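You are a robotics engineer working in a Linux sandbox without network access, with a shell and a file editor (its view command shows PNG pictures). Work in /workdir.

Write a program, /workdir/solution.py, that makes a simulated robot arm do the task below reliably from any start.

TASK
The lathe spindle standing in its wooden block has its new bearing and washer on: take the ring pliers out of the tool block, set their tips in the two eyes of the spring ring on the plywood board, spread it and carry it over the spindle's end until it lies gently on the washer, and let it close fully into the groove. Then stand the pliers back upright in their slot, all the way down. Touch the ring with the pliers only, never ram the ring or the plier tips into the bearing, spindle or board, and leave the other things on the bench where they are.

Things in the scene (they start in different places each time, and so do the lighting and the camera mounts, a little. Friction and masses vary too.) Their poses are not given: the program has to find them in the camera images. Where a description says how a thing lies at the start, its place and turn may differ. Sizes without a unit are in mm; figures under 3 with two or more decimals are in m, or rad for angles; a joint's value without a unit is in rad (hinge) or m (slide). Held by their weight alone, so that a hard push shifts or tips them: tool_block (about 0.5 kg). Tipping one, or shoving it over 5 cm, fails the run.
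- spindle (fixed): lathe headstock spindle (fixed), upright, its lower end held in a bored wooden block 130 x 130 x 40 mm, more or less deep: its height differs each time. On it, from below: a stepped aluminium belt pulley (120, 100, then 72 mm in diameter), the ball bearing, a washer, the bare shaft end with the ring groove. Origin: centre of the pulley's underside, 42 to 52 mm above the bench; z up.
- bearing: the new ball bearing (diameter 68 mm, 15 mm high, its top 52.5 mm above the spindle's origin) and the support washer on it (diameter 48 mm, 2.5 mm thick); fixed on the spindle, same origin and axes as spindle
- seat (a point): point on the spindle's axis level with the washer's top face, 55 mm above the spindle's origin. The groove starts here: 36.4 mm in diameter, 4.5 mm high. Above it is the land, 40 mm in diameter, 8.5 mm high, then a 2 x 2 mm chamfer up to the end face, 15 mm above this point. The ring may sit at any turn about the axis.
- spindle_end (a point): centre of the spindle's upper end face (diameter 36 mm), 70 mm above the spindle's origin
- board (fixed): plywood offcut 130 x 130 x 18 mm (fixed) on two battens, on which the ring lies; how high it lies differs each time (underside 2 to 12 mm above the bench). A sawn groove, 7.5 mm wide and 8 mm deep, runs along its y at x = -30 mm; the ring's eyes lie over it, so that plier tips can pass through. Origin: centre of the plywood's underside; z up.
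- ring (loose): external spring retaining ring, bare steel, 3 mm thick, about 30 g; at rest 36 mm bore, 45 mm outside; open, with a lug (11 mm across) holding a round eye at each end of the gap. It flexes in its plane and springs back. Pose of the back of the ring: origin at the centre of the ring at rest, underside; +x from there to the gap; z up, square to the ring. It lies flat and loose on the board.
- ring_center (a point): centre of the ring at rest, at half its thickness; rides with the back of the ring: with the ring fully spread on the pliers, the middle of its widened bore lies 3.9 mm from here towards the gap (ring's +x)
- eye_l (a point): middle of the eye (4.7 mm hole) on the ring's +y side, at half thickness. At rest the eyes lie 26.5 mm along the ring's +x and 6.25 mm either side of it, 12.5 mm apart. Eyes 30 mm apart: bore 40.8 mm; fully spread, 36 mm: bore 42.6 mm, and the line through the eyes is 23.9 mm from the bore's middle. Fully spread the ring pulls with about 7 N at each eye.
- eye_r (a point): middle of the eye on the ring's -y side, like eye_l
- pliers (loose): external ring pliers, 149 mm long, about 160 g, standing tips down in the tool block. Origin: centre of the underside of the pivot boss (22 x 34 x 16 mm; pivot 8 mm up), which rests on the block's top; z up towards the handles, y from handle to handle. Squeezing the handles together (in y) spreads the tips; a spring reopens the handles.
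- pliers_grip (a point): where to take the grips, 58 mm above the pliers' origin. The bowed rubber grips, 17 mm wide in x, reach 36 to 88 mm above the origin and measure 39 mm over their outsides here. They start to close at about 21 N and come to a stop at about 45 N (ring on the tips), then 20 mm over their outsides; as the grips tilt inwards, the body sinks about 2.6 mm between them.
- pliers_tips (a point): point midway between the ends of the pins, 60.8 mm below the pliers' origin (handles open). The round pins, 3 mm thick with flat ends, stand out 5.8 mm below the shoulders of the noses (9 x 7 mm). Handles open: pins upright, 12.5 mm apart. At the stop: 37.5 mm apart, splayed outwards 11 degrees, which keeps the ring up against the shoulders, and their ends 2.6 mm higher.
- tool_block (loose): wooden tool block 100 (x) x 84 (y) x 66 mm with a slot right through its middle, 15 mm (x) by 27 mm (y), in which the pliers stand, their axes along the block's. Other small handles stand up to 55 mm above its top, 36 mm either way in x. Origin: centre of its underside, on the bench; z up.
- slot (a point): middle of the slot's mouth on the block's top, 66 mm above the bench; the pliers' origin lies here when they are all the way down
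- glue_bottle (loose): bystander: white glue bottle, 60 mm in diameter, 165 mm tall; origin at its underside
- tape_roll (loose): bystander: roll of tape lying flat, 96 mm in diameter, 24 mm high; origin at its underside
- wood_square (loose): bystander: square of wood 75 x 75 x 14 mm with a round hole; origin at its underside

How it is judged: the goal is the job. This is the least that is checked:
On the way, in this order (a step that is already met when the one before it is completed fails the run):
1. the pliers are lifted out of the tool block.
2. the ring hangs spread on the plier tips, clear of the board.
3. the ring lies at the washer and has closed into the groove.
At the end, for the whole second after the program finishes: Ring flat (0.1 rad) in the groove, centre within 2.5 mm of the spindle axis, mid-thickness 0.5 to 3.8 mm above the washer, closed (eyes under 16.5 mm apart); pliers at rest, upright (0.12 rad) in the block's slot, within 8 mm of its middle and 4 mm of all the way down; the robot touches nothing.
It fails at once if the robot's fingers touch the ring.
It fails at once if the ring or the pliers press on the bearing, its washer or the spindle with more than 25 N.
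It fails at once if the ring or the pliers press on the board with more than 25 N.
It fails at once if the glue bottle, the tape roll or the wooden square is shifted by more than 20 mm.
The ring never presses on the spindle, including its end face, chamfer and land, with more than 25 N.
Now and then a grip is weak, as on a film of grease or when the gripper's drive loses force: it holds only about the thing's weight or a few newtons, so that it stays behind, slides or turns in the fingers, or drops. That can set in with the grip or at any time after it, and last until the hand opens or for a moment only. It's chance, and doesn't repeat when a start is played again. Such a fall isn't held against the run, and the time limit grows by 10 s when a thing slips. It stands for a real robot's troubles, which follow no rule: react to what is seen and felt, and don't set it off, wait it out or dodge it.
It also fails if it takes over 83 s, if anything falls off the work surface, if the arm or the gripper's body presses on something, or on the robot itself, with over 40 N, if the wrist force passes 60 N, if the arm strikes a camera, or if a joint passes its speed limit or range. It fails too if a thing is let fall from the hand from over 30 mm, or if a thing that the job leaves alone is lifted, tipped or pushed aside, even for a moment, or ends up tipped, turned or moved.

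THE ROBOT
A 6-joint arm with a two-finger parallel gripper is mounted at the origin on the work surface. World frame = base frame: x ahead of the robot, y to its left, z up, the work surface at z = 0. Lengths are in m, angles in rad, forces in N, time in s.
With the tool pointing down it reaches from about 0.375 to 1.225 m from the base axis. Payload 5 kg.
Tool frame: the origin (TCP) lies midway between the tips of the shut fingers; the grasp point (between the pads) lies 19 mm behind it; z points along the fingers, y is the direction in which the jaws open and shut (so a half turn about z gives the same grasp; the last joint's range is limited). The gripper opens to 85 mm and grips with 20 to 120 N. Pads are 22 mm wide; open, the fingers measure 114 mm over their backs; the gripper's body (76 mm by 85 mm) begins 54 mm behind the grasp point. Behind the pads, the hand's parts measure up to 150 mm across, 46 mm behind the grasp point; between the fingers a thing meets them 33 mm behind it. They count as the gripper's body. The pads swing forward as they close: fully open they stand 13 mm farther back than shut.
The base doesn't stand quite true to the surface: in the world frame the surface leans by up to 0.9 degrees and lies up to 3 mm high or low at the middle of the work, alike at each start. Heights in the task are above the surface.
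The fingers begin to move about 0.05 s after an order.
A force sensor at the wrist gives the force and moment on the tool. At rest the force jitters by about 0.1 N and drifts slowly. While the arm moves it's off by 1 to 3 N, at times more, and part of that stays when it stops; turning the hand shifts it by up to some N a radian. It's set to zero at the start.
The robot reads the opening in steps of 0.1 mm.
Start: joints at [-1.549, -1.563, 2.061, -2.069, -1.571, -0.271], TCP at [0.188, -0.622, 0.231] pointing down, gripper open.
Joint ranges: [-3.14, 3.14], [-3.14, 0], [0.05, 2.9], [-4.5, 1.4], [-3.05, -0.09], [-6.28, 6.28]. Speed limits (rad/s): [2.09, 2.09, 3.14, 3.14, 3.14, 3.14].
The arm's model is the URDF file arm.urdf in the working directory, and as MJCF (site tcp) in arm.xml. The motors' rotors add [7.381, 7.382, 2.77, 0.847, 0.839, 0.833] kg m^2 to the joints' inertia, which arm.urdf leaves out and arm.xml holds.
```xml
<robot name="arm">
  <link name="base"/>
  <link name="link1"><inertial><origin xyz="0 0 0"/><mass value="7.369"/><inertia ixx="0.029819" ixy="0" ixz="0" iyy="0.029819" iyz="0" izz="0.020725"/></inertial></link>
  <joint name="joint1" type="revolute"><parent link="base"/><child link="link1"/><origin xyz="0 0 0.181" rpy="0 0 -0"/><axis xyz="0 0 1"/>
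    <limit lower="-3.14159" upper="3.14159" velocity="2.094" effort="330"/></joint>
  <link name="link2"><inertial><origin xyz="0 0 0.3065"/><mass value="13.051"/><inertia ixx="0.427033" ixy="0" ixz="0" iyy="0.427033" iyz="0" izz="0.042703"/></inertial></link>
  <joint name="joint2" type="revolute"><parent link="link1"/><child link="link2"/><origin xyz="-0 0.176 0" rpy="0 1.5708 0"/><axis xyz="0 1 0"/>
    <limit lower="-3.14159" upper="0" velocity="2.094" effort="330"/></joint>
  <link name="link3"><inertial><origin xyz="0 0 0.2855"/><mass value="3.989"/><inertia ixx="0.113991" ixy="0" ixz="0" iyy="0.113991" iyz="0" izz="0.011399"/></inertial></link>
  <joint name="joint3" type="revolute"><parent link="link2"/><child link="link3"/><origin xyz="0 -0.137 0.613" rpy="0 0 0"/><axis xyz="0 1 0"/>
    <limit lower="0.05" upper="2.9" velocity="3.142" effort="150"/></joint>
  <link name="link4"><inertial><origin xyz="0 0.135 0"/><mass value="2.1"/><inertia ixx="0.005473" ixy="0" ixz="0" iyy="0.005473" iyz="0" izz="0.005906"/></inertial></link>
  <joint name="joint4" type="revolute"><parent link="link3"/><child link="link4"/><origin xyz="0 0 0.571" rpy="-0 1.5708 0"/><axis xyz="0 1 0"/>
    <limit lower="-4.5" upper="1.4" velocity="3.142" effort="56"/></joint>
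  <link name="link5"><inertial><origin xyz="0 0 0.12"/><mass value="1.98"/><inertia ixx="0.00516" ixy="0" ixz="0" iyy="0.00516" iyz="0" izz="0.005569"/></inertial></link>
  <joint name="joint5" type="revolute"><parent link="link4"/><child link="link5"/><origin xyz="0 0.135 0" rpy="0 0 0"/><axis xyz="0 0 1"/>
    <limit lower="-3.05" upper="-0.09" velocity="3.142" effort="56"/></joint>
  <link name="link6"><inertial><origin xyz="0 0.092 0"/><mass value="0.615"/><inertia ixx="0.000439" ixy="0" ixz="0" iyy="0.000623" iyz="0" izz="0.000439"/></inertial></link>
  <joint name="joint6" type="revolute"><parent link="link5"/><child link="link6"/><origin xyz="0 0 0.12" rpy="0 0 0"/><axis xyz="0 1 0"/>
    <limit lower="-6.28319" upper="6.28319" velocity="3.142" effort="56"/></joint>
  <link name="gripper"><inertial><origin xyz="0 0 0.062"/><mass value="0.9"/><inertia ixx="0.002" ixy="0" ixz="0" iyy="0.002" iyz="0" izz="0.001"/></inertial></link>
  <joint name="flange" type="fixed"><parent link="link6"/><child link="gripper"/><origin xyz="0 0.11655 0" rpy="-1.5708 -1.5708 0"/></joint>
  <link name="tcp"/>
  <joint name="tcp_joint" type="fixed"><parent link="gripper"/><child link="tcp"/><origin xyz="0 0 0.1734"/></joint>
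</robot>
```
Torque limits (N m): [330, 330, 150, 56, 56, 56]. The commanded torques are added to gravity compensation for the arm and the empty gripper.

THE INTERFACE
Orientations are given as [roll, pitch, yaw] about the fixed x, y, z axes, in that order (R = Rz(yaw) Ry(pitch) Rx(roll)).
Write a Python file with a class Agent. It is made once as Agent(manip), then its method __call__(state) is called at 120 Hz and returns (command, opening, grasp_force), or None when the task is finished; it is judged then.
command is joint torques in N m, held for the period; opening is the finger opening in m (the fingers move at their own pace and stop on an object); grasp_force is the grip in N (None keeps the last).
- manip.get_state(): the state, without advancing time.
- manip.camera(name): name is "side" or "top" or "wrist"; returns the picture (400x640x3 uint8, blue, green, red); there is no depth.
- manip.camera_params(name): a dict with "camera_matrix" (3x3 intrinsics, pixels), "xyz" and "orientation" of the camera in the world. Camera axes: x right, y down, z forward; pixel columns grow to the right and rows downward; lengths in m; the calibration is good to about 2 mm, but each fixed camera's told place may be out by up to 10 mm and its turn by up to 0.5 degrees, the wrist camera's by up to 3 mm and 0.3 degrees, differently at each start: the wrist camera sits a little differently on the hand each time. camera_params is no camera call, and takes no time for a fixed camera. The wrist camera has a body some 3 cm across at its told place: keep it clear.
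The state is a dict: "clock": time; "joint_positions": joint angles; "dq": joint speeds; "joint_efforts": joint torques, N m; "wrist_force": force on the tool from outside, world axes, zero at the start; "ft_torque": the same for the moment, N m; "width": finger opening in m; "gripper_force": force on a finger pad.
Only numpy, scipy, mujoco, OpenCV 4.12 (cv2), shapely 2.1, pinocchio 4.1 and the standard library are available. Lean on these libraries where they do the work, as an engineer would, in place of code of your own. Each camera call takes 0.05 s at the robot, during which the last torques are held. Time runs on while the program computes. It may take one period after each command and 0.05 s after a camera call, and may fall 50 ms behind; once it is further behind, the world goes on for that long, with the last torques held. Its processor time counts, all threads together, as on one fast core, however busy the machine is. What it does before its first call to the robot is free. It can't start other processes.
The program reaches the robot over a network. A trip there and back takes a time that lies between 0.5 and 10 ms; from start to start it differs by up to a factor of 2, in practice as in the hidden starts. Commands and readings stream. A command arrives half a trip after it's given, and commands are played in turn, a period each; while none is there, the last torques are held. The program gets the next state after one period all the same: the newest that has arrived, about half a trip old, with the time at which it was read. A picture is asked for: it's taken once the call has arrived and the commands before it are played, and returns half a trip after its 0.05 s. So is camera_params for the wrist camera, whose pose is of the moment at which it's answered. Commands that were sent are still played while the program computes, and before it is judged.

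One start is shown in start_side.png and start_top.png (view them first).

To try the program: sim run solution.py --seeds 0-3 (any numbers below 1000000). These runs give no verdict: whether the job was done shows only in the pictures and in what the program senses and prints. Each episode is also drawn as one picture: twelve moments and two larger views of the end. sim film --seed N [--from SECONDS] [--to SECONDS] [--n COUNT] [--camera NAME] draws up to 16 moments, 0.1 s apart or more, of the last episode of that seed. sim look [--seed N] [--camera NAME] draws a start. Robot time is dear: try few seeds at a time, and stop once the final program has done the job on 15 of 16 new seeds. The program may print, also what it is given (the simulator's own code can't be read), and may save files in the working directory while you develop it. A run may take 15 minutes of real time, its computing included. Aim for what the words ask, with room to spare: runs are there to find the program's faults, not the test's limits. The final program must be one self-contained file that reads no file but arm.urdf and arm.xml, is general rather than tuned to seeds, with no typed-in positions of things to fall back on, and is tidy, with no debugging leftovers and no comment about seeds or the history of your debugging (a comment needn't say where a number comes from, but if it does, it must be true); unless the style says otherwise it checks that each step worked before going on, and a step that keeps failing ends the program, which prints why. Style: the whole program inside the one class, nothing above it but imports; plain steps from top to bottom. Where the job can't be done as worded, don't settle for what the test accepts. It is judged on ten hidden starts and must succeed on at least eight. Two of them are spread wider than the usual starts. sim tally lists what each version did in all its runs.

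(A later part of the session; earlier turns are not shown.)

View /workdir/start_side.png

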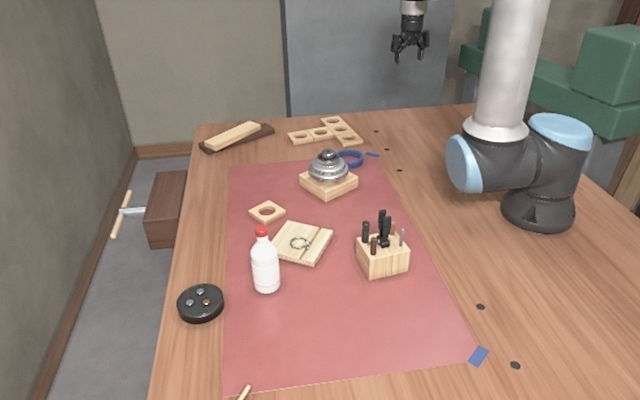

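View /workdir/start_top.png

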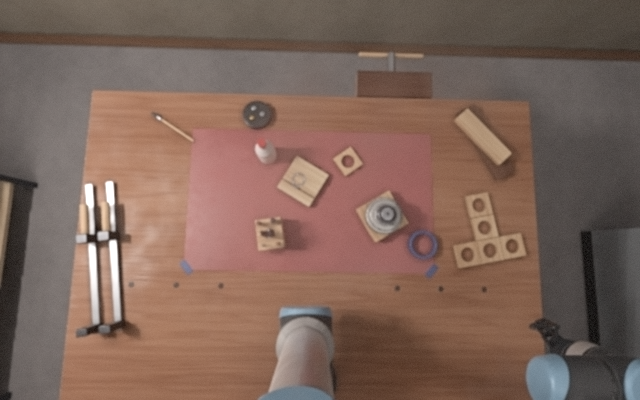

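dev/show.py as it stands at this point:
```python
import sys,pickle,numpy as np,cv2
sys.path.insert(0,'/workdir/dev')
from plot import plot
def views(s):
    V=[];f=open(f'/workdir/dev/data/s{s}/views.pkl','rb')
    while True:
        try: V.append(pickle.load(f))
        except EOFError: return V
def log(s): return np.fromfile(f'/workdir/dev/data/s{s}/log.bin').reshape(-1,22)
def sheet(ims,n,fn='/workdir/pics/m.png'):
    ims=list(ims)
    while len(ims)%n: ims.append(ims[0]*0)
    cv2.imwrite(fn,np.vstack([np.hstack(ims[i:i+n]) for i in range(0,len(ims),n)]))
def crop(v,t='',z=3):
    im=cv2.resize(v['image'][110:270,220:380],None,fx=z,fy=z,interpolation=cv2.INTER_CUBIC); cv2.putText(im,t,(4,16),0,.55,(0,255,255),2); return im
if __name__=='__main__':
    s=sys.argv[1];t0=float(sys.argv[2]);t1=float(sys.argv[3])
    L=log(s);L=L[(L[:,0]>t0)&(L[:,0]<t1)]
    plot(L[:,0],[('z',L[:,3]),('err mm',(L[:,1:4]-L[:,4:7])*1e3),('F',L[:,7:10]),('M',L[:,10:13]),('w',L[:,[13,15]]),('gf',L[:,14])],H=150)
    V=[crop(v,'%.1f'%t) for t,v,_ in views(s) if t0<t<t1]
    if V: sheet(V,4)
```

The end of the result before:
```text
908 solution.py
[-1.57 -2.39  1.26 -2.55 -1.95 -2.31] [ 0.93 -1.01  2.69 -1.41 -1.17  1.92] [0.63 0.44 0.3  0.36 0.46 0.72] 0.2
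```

```bash
cd /workdir; sim run solution.py --seeds 1000-1003 | grep -v printed: | sed 's/(forces smoothed.*limit)//'
```

```text
seed 1000: ran (44.58 s)
  peaks : {'wrist_N': 3.89, 'joint_speed': 0.63}
    43.2 s: done: the ring is in its groove and the pliers are in their slot
seed 1001: ran (42.54 s)
  peaks : {'wrist_N': 3.84, 'joint_speed': 0.61}
    41.2 s: done: the ring is in its groove and the pliers are in their slot
seed 1002: ran (44.49 s)
  peaks : {'wrist_N': 3.88, 'joint_speed': 0.63}
    43.1 s: done: the ring is in its groove and the pliers are in their slot
seed 1003: ran (42.4 s)
  peaks : {'wrist_N': 3.95, 'joint_speed': 0.58}
    41.0 s: done: the ring is in its groove and the pliers are in their slot
seed 1000 drawn, picture: /workdir/pics/film_34_1000.png
seed 1001 drawn, picture: /workdir/pics/film_34_1001.png
seed 1002 drawn, picture: /workdir/pics/film_34_1002.png
seed 1003 drawn, picture: /workdir/pics/film_34_1003.png
4 run
```

View /workdir/pics/film_34_1000.png

```bash
cd /workdir; sim run solution.py --seeds 1004-1009 | grep -v -e printed: -e drawn | sed 's/(forces smoothed.*limit)//'
```

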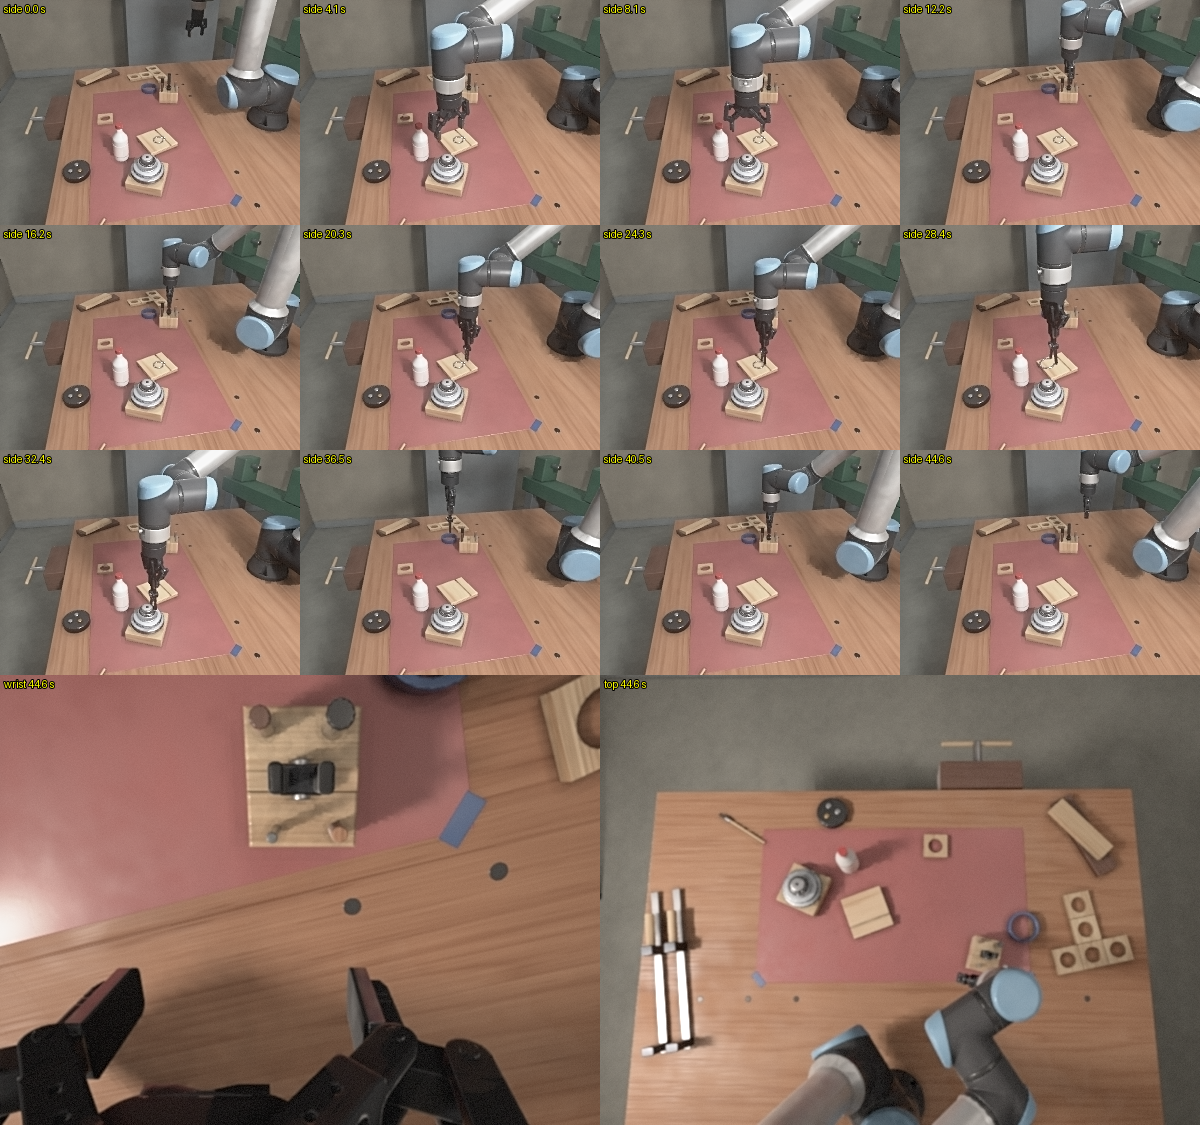

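```text
seed 1004: ran (43.86 s)
  peaks : {'wrist_N': 3.98, 'joint_speed': 0.63}
    42.5 s: done: the ring is in its groove and the pliers are in their slot
seed 1005: ran (44.49 s)
  peaks : {'wrist_N': 3.85, 'joint_speed': 0.62}
    43.1 s: done: the ring is in its groove and the pliers are in their slot
seed 1006: ran (42.84 s)
  peaks : {'wrist_N': 3.9, 'joint_speed': 0.59}
    41.5 s: done: the ring is in its groove and the pliers are in their slot
seed 1007: ran (41.98 s)
  peaks : {'wrist_N': 3.98, 'joint_speed': 0.54}
    40.6 s: done: the ring is in its groove and the pliers are in their slot
seed 1008: ran (42.63 s)
  peaks : {'wrist_N': 3.87, 'joint_speed': 0.62}
    41.3 s: done: the ring is in its groove and the pliers are in their slot
seed 1009: ran (45.18 s)
  peaks : {'wrist_N': 3.97, 'joint_speed': 0.62}
    43.8 s: done: the ring is in its groove and the pliers are in their slot
6 run
```

```bash
cd /workdir; sim run solution.py --seeds 1010-1015 | grep -v -e printed: -e drawn | sed 's/(forces smoothed.*limit)//'
```

```text
seed 1010: ran (45.28 s)
  peaks : {'wrist_N': 3.89, 'joint_speed': 0.63}
    43.9 s: done: the ring is in its groove and the pliers are in their slot
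seed 1011: ran (42.61 s)
  peaks : {'wrist_N': 4.01, 'joint_speed': 0.63}
    41.2 s: done: the ring is in its groove and the pliers are in their slot
seed 1012: ran (42.58 s)
  peaks : {'wrist_N': 3.88, 'joint_speed': 0.61}
    41.2 s: done: the ring is in its groove and the pliers are in their slot
seed 1013: ran (43.97 s)
  peaks : {'wrist_N': 3.93, 'joint_speed': 0.62}
    42.6 s: done: the ring is in its groove and the pliers are in their slot
seed 1014: ran (42.77 s)
  peaks : {'wrist_N': 3.99, 'joint_speed': 0.61}
    41.4 s: done: the ring is in its groove and the pliers are in their slot
seed 1015: ran (42.38 s)
  peaks : {'wrist_N': 3.96, 'joint_speed': 0.61}
    41.0 s: done: the ring is in its groove and the pliers are in their slot
6 run
```

```bash
cd /workdir; sim tally solution.py | tail -25; sim film --seed 1001 --from 32 --to 35 --n 16 --camera wrist
```

```text
versions 1-7: 11 runs
version 8, dev/logged.py: 6 runs, on seeds 5-10; peak wrist force 4 N, highest fall 2 mm, largest shift of a thing to be left alone 0 mm
version 9, dev/logged.py: 1 runs, on seeds 1; peak wrist force 4 N, highest fall 3 mm, largest shift of a thing to be left alone 0 mm
version 10, dev/logged.py: 4 runs, on seeds 30,37,58,60; peak wrist force 4 N, highest fall 3 mm, largest shift of a thing to be left alone 0 mm
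version 11, dev/logged.py: 1 runs, on seeds 11; peak wrist force 4 N, highest fall 3 mm, largest shift of a thing to be left alone 0 mm
version 12, dev/logged.py: 1 runs, on seeds 12; peak wrist force 8 N, highest fall 5 mm, largest shift of a thing to be left alone 0 mm
version 13, dev/logged.py: 1 runs, on seeds 11; peak wrist force 4 N, highest fall 85 mm, largest shift of a thing to be left alone 0 mm
version 14, dev/logged.py: 1 runs, on seeds 12; peak wrist force 4 N, highest fall 4 mm, largest shift of a thing to be left alone 0 mm
version 15, dev/logged.py: 1 runs, on seeds 13; peak wrist force 4 N, highest fall 3 mm, largest shift of a thing to be left alone 0 mm
version 16, dev/logged.py: 1 runs, on seeds 14; peak wrist force 4 N, highest fall 3 mm, largest shift of a thing to be left alone 0 mm
version 17, dev/logged.py: 1 runs, on seeds 15; peak wrist force 4 N, highest fall 3 mm, largest shift of a thing to be left alone 0 mm
version 18, dev/logged.py: 1 runs, on seeds 16; peak wrist force 4 N, highest fall 168 mm, largest shift of a thing to be left alone 0 mm
version 19, solution.py as it stands: 16 runs, on seeds 1000-1015; peak wrist force 4 N, highest fall 3 mm, largest shift of a thing to be left alone 0 mm
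picture: /workdir/pics/part_1_1001.png
```

View /workdir/pics/part_1_1001.png

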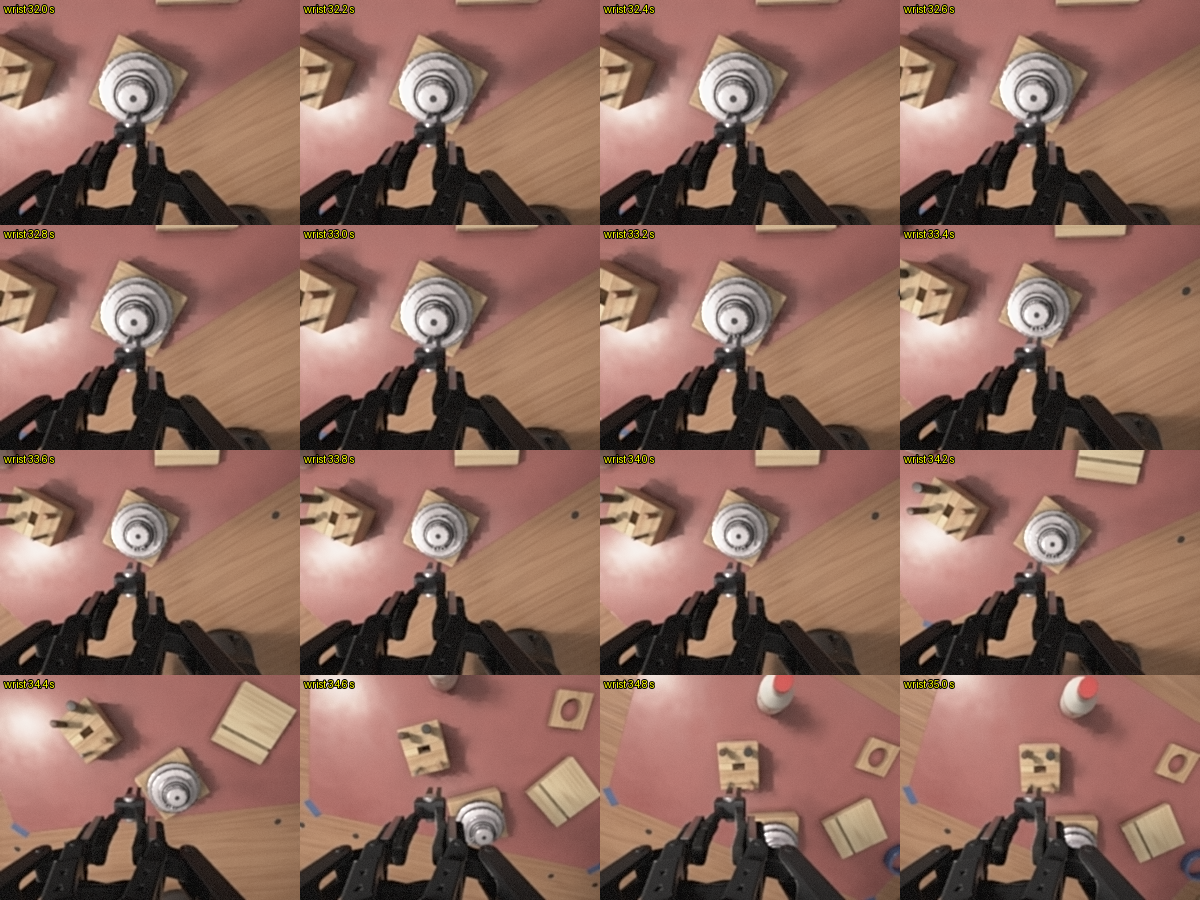

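```bash
cd /workdir; i=1000; rm -f dev/fl.txt; for d in 43.2 41.2 43.1 41.0 42.5 43.1 41.5 40.6 41.3 43.8 43.9 41.2 41.2 42.6 41.4 41.0; do a=$(python3 -c "print(round($d-8.6,1),round($d-7.1,1))"); set -- $a; sim film --seed $i --from $1 --to $2 --n 4 --camera wrist | awk '{print $2}' >> dev/fl.txt; i=$((i+1)); done; python3 - <<'E'
import cv2,numpy as np
rows=[]
for f in open('dev/fl.txt').read().split():
    im=cv2.imread(f); H,W=im.shape[:2]
    n=4 if W>2.5*H else 2; w=W//n; h=H//(4//n)
    T=[im[(k//n)*h:(k//n+1)*h,(k%n)*w:(k%n+1)*w] for k in range(4)]
    r=np.hstack([cv2.resize(t[int(.27*h):int(.57*h),int(.345*w):int(.57*w)],(220,220),interpolation=cv2.INTER_CUBIC) for t in T]); cv2.putText(r,f[-8:-4],(3,16),0,.55,(0,255,255),2); rows.append(r)
print(H,W); cv2.imwrite('pics/m.png',np.hstack([np.vstack(rows[:8]),np.vstack(rows[8:])]))
E
```

View /workdir/pics/m.png

```bash
cd /workdir; sed -n 1,345p solution.py; grep -nE "note|seed|open\(|print" solution.py
```

```text
900 1200
```

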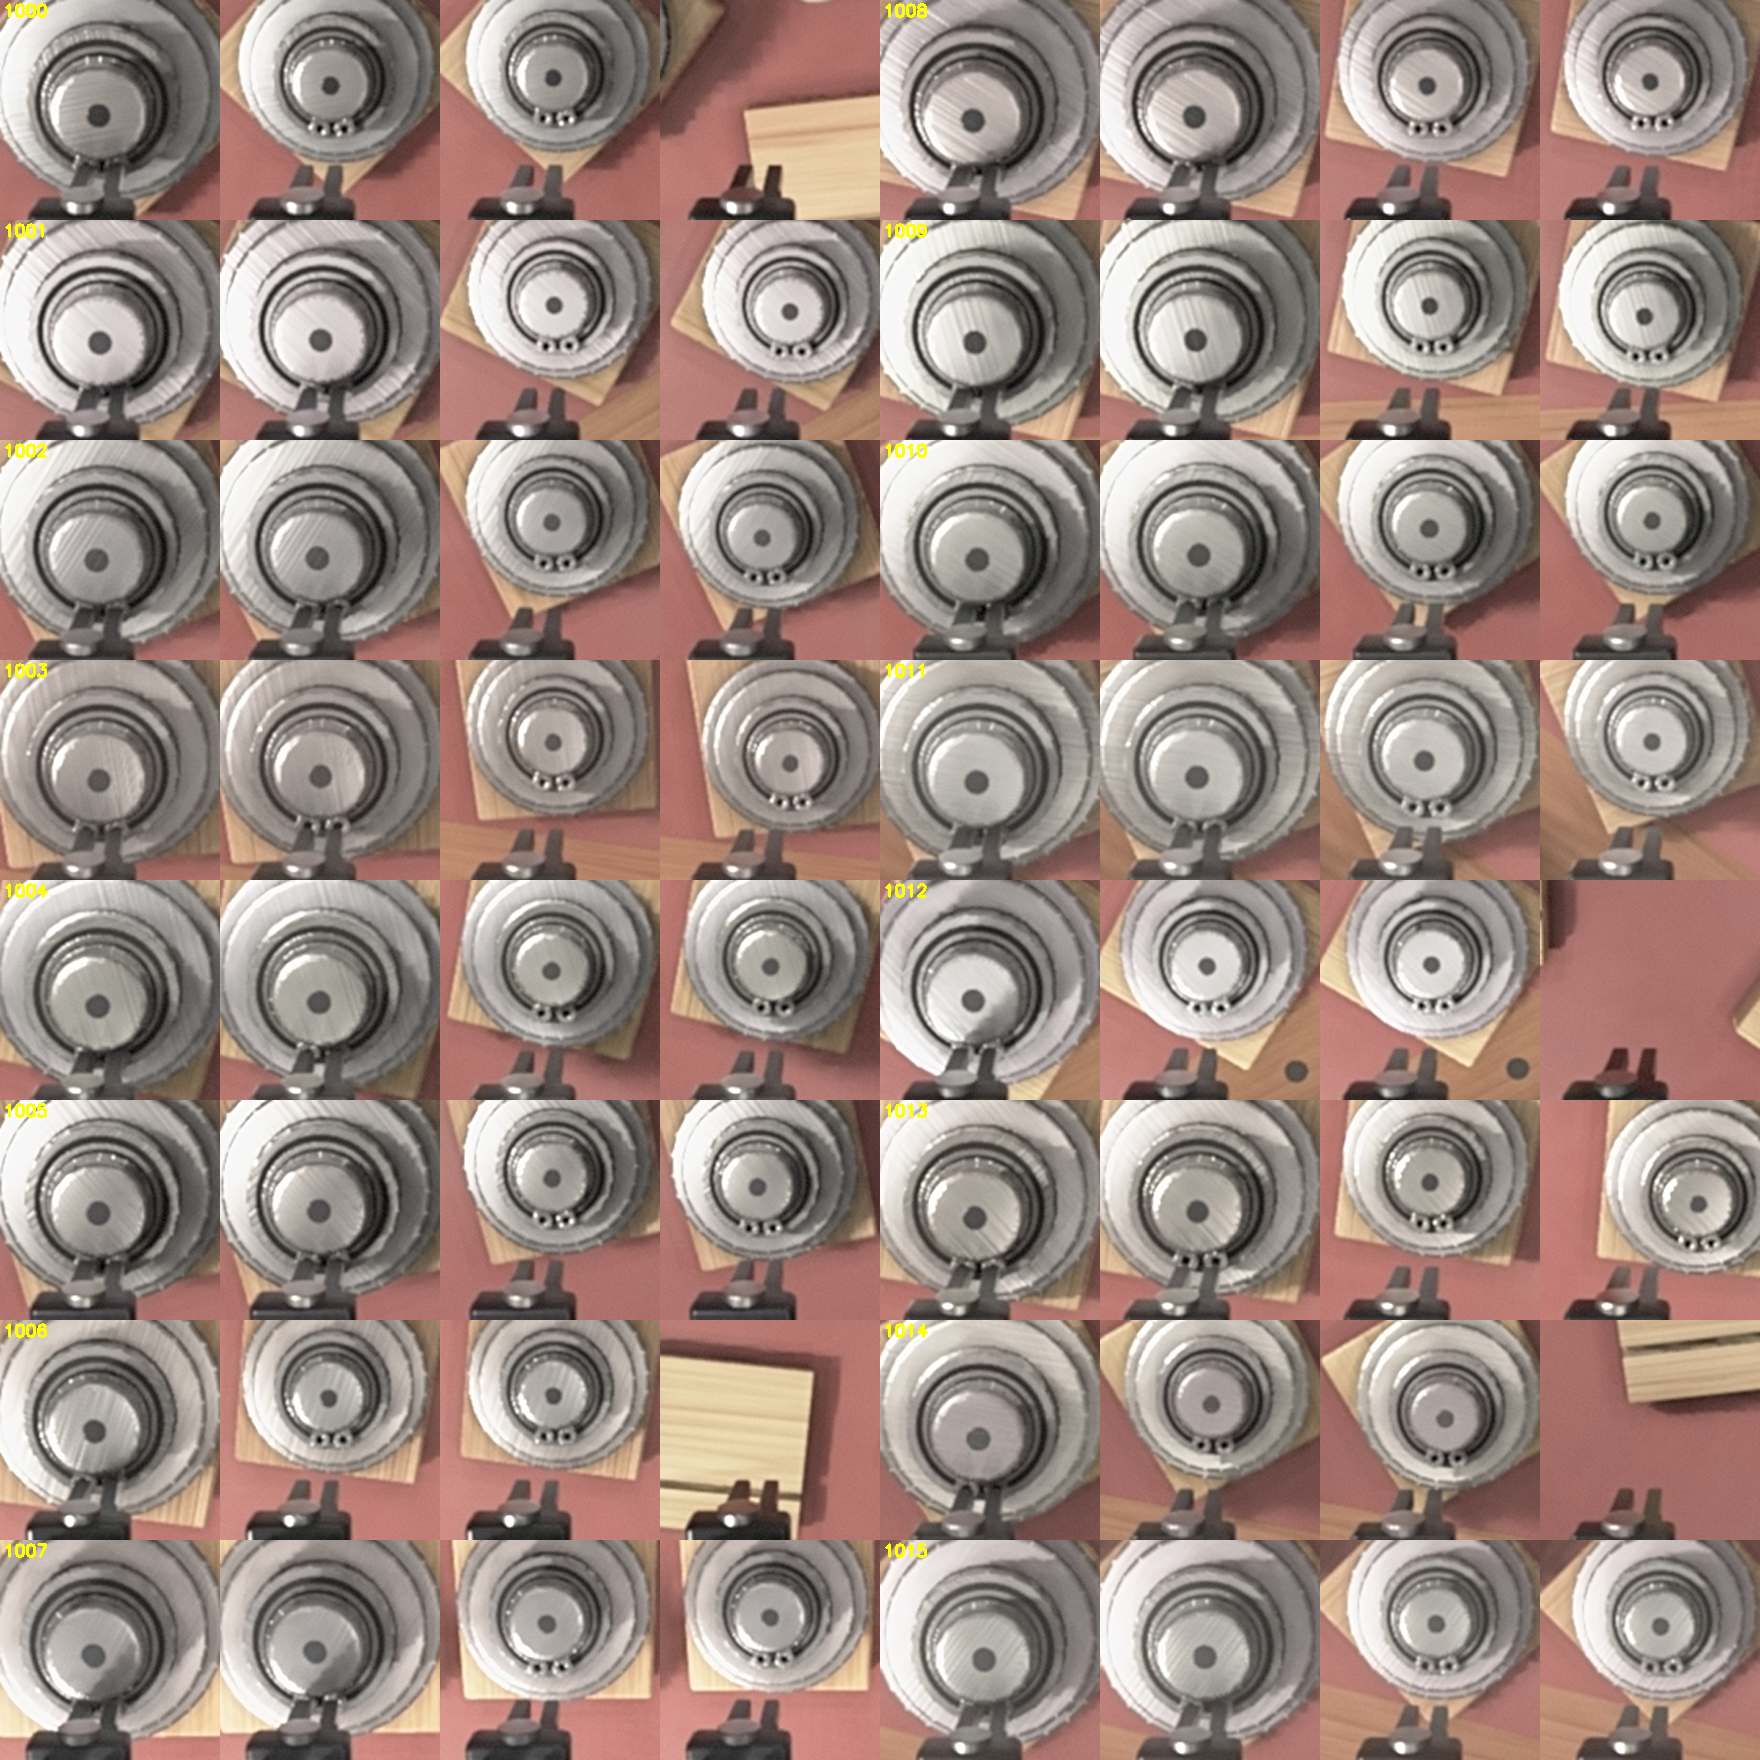

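```text
import cv2
import mujoco
import numpy as np
from scipy.optimize import least_squares
from scipy.spatial.transform import Rotation


class Agent:
    """Fits a spring ring into a spindle's groove with ring pliers.

    The job is a generator that yields once per control period; read it from job() downwards.
    The top camera finds the things roughly, the wrist camera measures them, and heights are felt.
    A flat thing's pose is [x, y, z, yaw]. The wrist camera is on the hand's +x side, and so is
    the ring when it is on the pliers.
    """

    class StepFailed(Exception):
        """A step did not work; the message says why."""

    # Control
    DT = 1 / 120
    BANDWIDTH = 15.0
    JOINT_DAMPING = np.array([4.5, 4.0, 1.5, 0.55, 0.55, 0.55])
    MEAN_JOINT_SPEED = np.array([0.7, 0.6, 0.8, 1.0, 1.0, 1.2])
    UP = np.array([0.0, 0.0, 1.0])
    CARRY_HEIGHT = 0.295     # of the TCP; the plier tips then clear the glue bottle

    # Gripper
    SHUT = 0.005             # opening ordered while holding, so that an empty hand shows
    HOLD_FORCE = 20.0        # leaves the handles open
    SQUEEZE_FORCE = 60.0     # takes them to their stop
    HANDLE_TRAVEL = 0.0213   # change of the opening between the two

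    # Things
    BLOCK_HEIGHT = 0.066
    GRIP_DEPTH = 0.018       # the grips are taken this far behind the TCP
    GRIP_TO_BOSS = 0.058
    GRIP_TO_TIPS = 0.1188
    PIN_LENGTH = 0.0058
    RING_PLANE = 0.002       # height of the ring's outline, as seen, above its underside
    RING_THICKNESS = 0.003
    EYES_AT_REST = 0.0265    # from the line through the eyes to the middle of the bore
    EYES_SPREAD = 0.0239
    END_TO_WASHER = 0.015

    def __init__(self, manip):
        self.manip = manip
        self.model = mujoco.MjModel.from_xml_path("arm.xml")
        self.model.opt.gravity[:] = 0
        self.data = mujoco.MjData(self.model)
        self.state = manip.get_state()

        self.q_goal = np.array(self.state["joint_positions"])
        self.position, self.rotation = self.hand_pose(self.q_goal)
        self.recent_goals = [self.q_goal] * 4
        self.speed_errors = [np.zeros(6)] * 3
        self.load_torque = np.zeros(6)
        self.in_contact = False
        self.pausing = False
        self.push = 0.0
        self.opening, self.grip_force = 0.085, self.HOLD_FORCE

        told = manip.camera_params("wrist")
        self.lens = np.array(told["camera_matrix"])
        self.mount = (self.rotation.T @ (told["xyz"] - self.position),
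                      self.rotation.T @ Rotation.from_euler("xyz", told["orientation"]).as_matrix())

        self.seat = None         # on the spindle's axis, level with the washer's top
        self.ring = None         # pose of the ring where it lies
        self.slot = None         # pose of the slot's mouth
        self.tips = None         # between the ends of the pins, handles open, in the hand's frame
        self.bore = None         # underside of the spread ring's middle, from the tips
        self.hold_width = None
        self.squeezing = False
        self.loosened_at = None  # where the hand was when the squeeze gave way
        self.ring_fitted = False
        self.steps = self.job()

    def __call__(self, state):
        self.state = state
        if self.squeezing and self.loosened_at is None and not 0.008 < state["width"] < 0.024:
            self.loosened_at = self.position.copy()
        try:
            next(self.steps)
        except StopIteration:
            return None
        except self.StepFailed as reason:
            self.report(f"giving up: {reason}")
            return None
        return self.torques(), self.opening, self.grip_force

    def report(self, message):
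        print(f"{self.state['clock']:.1f} s: {message}")

    # ------------------------------------------------------------------ the job

    def job(self):
        yield from self.survey()
        for _ in range(3):
            try:
                yield from self.take_pliers()
                yield from self.set_tips_in_eyes()
                yield from self.spread_and_lift_ring()
                yield from self.lay_ring_on_washer()
                yield from self.close_ring()
                yield from self.check_ring_is_seated()
            except self.StepFailed as reason:
                self.report(f"backing out: {reason}")
                yield from self.put_ring_down()
            yield from self.return_pliers()
            if self.ring_fitted:
                self.report("done: the ring is in its groove and the pliers are in their slot")
                return
            yield from self.find_ring_again()
        raise self.StepFailed("the ring could not be fitted in three tries")

    def survey(self):
        """Try the top camera's best guesses for each thing until the wrist camera confirms one."""
        points, scores = yield from self.score_top_view()
        free = (points[..., 0] > 0.33) & (points[..., 0] < 0.85) & (abs(points[..., 1]) < 0.53)
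        for name, measure in (("spindle", self.measure_spindle), ("ring", self.measure_ring),
                              ("pliers", self.measure_block)):
            untried = free.copy()
            for _ in range(3):
                place = points[np.unravel_index((scores[name] * untried).argmax(), free.shape)][:2]
                distance = np.linalg.norm(points[..., :2] - place, axis=2)
                if (yield from measure(place)):
                    free &= distance > 0.09
                    break
                untried &= distance > 0.05
            else:
                raise self.StepFailed(f"no {name} found")

    def measure_spindle(self, place):
        """Sight the hole in the spindle's end from several sides, which also calibrates the camera's mount."""
        end = np.r_[place, 0.117]
        heading = np.arctan2(place[1], place[0]) - 0.3
        view = yield from self.look_at(end, (0.08, 0.024, 0.12), heading - 1.2)
        pulley, score = self.search(view, self.greyness, self.pulley_shape, np.r_[place, 0.065, 0],
                                    size=0.07, reach=0.04, step=0.002)
        if score < 0.6:
            return False
        end[:2] = pulley[:2]
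        sightings, mount = [], self.mount
        for spot, turn, pitch, roll in [
                (None, -1.2, 0, 0), ((0.01, 0, 0.09), -1.2, 0, 0), ((0.06, -0.06, 0.08), -0.6, 0, -0.45),
                ((0, 0, 0.14), 0, -0.3, 0), ((0.06, 0.1, 0.08), 0.6, 0, 0.45), ((0.01, 0, 0.09), 1.2, 0, 0),
                ((0.06, -0.06, 0.08), 0.9, 0, -0.4), ((0.06, 0.1, 0.08), -0.3, 0, 0.4)]:
            if spot:
                view = yield from self.look_at(end, spot, heading + turn, pitch, roll)
            hole, score = self.search(view, self.darkness, self.hole_shape, np.r_[end, 0], size=0.009, reach=0.01)
            hole, quality = self.fit([view], self.hole_shape, hole, free=[0, 1], size=0.009)
            if score > 0.6 and quality > 0.85:
                sighting = (view["hand"], self.project(view, hole[:3]))
                new_end, new_mount, pixel_error = self.calibrate(sightings + [sighting], end)
                if pixel_error < 0.35:
                    sightings, end, mount = sightings + [sighting], new_end, new_mount
            if len(sightings) == 6:
                break
        if len(sightings) < 4:
            return False
        self.seat, self.mount = end - self.END_TO_WASHER * self.UP, mount
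        return True

    def measure_ring(self, place):
        """Find the lying ring near a place, with a picture from either side for its height."""
        centre = np.r_[place, 0.02]
        for turn in (-0.3, 0.6):
            heading = np.arctan2(place[1], place[0]) + turn
            left = yield from self.look_at(centre, (0.04, 0, 0.205), heading, roll=0.4)
            ring, score = self.search(left, self.greyness, self.ring_shape, np.r_[centre, 0], size=0.034,
                                      reach=0.12, step=0.0015, turns=np.arange(0, 2 * np.pi, 0.2))
            if score < 0.5:
                continue
            right = yield from self.look_at(ring[:3], (0.04, 0, 0.205), heading, roll=-0.4)
            again, _ = self.search(right, self.greyness, self.ring_shape, ring, size=0.034, reach=0.03)
            ring[:3] = self.triangulate([left, right], [ring[:3], again[:3]])
            ring, quality = self.fit([left, right], self.ring_shape, ring, free=[0, 1, 2, 3], size=0.036)
            if quality > 0.75 and -0.012 < ring[2] < 0.045:
                self.ring = ring
                return True
        return False

    def measure_block(self, place):
        """Measure the tool block from straight above. True if the pliers stand in its slot."""
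        top, yaw = np.r_[place, self.BLOCK_HEIGHT], 0.0 if self.slot is None else self.slot[3]
        for _ in range(2):
            view = yield from self.look_at(top, np.r_[self.mount[0][:2], 0.14], yaw)
            grips, score = self.search(view, self.blackness, self.grips_shape, np.r_[top[:2], 0.125, 0],
                                       size=0.026, reach=0.035, turns=np.arange(-np.pi / 2, np.pi / 2, 0.08))
            block, support = max((self.fit_block_top(view, np.r_[grips[:2], self.BLOCK_HEIGHT, grips[3] + turn])
                                  for turn in (-0.15, 0, 0.15)), key=lambda found: found[1])
            if (score > 0.65 and support > 0.55 and abs(block[2] - self.BLOCK_HEIGHT) < 0.011
                    and np.linalg.norm(grips[:2] - block[:2]) < 0.008):
                self.slot = block
                return True
            top[:2], yaw = grips[:2], grips[3]
        return False

    def take_pliers(self):
        slot = self.slot[:3]
        self.opening, self.loosened_at = 0.06, None
        self.tips = (self.GRIP_TO_TIPS - self.GRIP_DEPTH) * self.UP
        yield from self.move(np.r_[slot[:2], self.position[2]], self.pointing_down(self.slot[3]))
        yield from self.move(slot + (self.GRIP_TO_BOSS - self.GRIP_DEPTH) * self.UP)
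        yield from self.grip()
        for _ in range(3):
            if not 0.035 < self.state["width"] < 0.041 or self.state["gripper_force"] < 12:
                self.report("the grip on the pliers feels wrong")
                yield from self.regrip()
                continue
            self.hold_width = self.state["width"]
            if (yield from self.lift_off()):
                return
        raise self.StepFailed("the pliers would not come out of the block")

    def set_tips_in_eyes(self):
        """Find the tips beside the ring, by touch and by eye, then feel them into the eyes."""
        yaw = self.ring_heading()
        beside = self.ground_at_eyes() - 0.017 * self.pointing_down(yaw)[:, 0]
        if not (yield from self.carry_over(beside, yaw)):
            raise self.StepFailed("the pliers have shifted in the fingers")
        touching, _ = self.hand_for(beside, yaw)
        yield from self.move(touching + 0.007 * self.UP)
        height = yield from self.feel_down(touching[2], spare=0.005)
        if abs(height - touching[2]) > 0.0045:
            raise self.StepFailed("the tips did not meet the board where expected")
        self.tips[2] += height - touching[2]

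        # Backing off towards the camera keeps plain wood behind the noses and their shadow away.
        sight = self.rotation @ (self.mount[0] - self.tips)
        for rise in (0.03, 0.018):
            yield from self.move(touching + sight * rise / sight[2])
            view = yield from self.look()
            ring, quality = self.fit([view], self.ring_shape, self.ring, free=[0, 1, 3], size=0.036)
            if quality > 0.75:
                self.ring = ring
            tips, quality = self.fit_noses(view)
            if quality > 0.85:
                break
        else:
            raise self.StepFailed("the tips could not be seen clearly")
        shift, self.tips = np.linalg.norm(tips - self.tips), tips
        if shift > 0.004:
            raise self.StepFailed("the pliers have turned in the fingers")

        depth = self.PIN_LENGTH - self.RING_THICKNESS
        seated, rotation = self.hand_for(self.ground_at_eyes() - depth * self.UP, self.ring_heading())
        if not (yield from self.feel_into(seated, rotation, start=0.009, short=0.0035, sidestep=0.0007)):
            raise self.StepFailed("the pins did not enter the eyes")

    def spread_and_lift_ring(self):
        for _ in range(3):
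            if not (yield from self.squeeze()):
                self.report("the handles did not reach their stop")
                yield from self.regrip()
                continue
            underside = self.hand_height() - self.ground_at_eyes()[2] - self.tips[2]
            if (yield from self.lift_off()):
                break
        else:
            raise self.StepFailed("the ring could not be spread and lifted")

        yield from self.move(self.position + 0.012 * self.UP)
        view = yield from self.look()
        self.check_pliers(view)
        self.bore = self.fit_hanging_ring(view, np.array([self.EYES_SPREAD, 0, underside]))
        if self.bore is None:
            raise self.StepFailed("the ring does not hang spread on the tips")

    def lay_ring_on_washer(self):
        yield from self.carry_over(self.seat, self.ring_heading(), self.bore)
        if self.loosened_at is not None:
            raise self.StepFailed("the squeeze gave way with the ring in the air")
        lying, rotation = self.hand_for(self.seat, self.ring_heading(), self.bore)
        reached = yield from self.feel_into(lying, rotation, start=self.END_TO_WASHER + 0.006, short=0.004,
                                            sidestep=0.002)
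        if self.loosened_at is not None:
            # A ring that snapped shut around the land still has the pins in its eyes.
            reached = self.loosened_at[2] < lying[2] + self.END_TO_WASHER - 0.002
        if not reached:
            raise self.StepFailed("the ring did not go down over the spindle's end")

    def close_ring(self):
        """Let the handles open; they only open fully once the ring has closed into the groove."""
        drift = -(self.EYES_AT_REST - self.EYES_SPREAD) * self.rotation[:2, 0]
        for _ in range(3):
            yield from self.press(0.3, 2.0)
            if (yield from self.relax(drift)):
                break
            self.report("the handles did not open under a firm grip")
            yield from self.regrip()
            yield from self.squeeze(drift)
            lying, _ = self.hand_for(self.seat, self.ring_heading(), self.bore)
            yield from self.feel_down(lying[2], spare=0.004)
        else:
            raise self.StepFailed("the ring did not close into the groove")
        yield from self.withdraw_tips()

    def check_ring_is_seated(self):
        """A ring closed in the groove shows its eyes side by side next to the shaft."""
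        eyes = self.plane_points(np.r_[self.seat + self.RING_THICKNESS * self.UP, self.ring[3]], self.EYES_AT_REST, 0)
        for height in (self.CARRY_HEIGHT, self.CARRY_HEIGHT - 0.025):
            yield from self.move(np.r_[self.position[:2], height])
            view = yield from self.look()
            _, score = self.search(view, self.darkness, self.seated_eyes_shape, np.r_[eyes, self.ring[3]],
                                   size=0.013, reach=0.002, step=0.0005, turns=(-0.1, 0, 0.1),
                                   window=lambda u, v: self.seated_eyes_shape(u, v) < 0.0025)
            if score > 0.59:
                self.ring_fitted = True
                return
        raise self.StepFailed("the ring is not seen closed in the groove")

    def return_pliers(self):
        bottom = self.slot[:3] - (self.GRIP_TO_TIPS - self.GRIP_TO_BOSS) * self.UP
        for _ in range(3):
            if not self.holds_pliers():
                break
            yield from self.carry_over(bottom, self.slot[3])
            standing, rotation = self.hand_for(bottom, self.slot[3])
            if (yield from self.feel_into(standing, rotation, start=0.068, short=0.005, sidestep=0.0025, speed=0.035)):
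                yield from self.press(0.25, 1.0)
                yield from self.release(0.06)
                break
        else:
            raise self.StepFailed("the pliers would not go down into their slot")
        yield from self.move(np.r_[self.position[:2], max(self.position[2], self.BLOCK_HEIGHT + 0.14)])
        self.opening, self.grip_force, self.squeezing = 0.085, self.HOLD_FORCE, False
        if not (yield from self.measure_block(self.slot[:2])):
            raise self.StepFailed("the pliers are not standing in their slot")

    # ------------------------------------------------------------------ recovering

    def put_ring_down(self):
        """Let spread tips close again where the ring was picked up: on the board if it still hangs on them."""
        if not (self.squeezing and self.holds_pliers()):
            return
        eyes, yaw = self.ground_at_eyes(), self.ring_heading()
        if np.linalg.norm(self.position[:2] - eyes[:2]) > 0.03:
            yield from self.carry_over(eyes, yaw)
        touching, rotation = self.hand_for(eyes, yaw)
        yield from self.move(touching + 0.016 * self.UP, rotation)
        if self.bore is None or self.fit_hanging_ring((yield from self.look()), self.bore) is None:
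            yield from self.relax(force=0.0)
            return
93:        print(f"{self.state['clock']:.1f} s: {message}")
```

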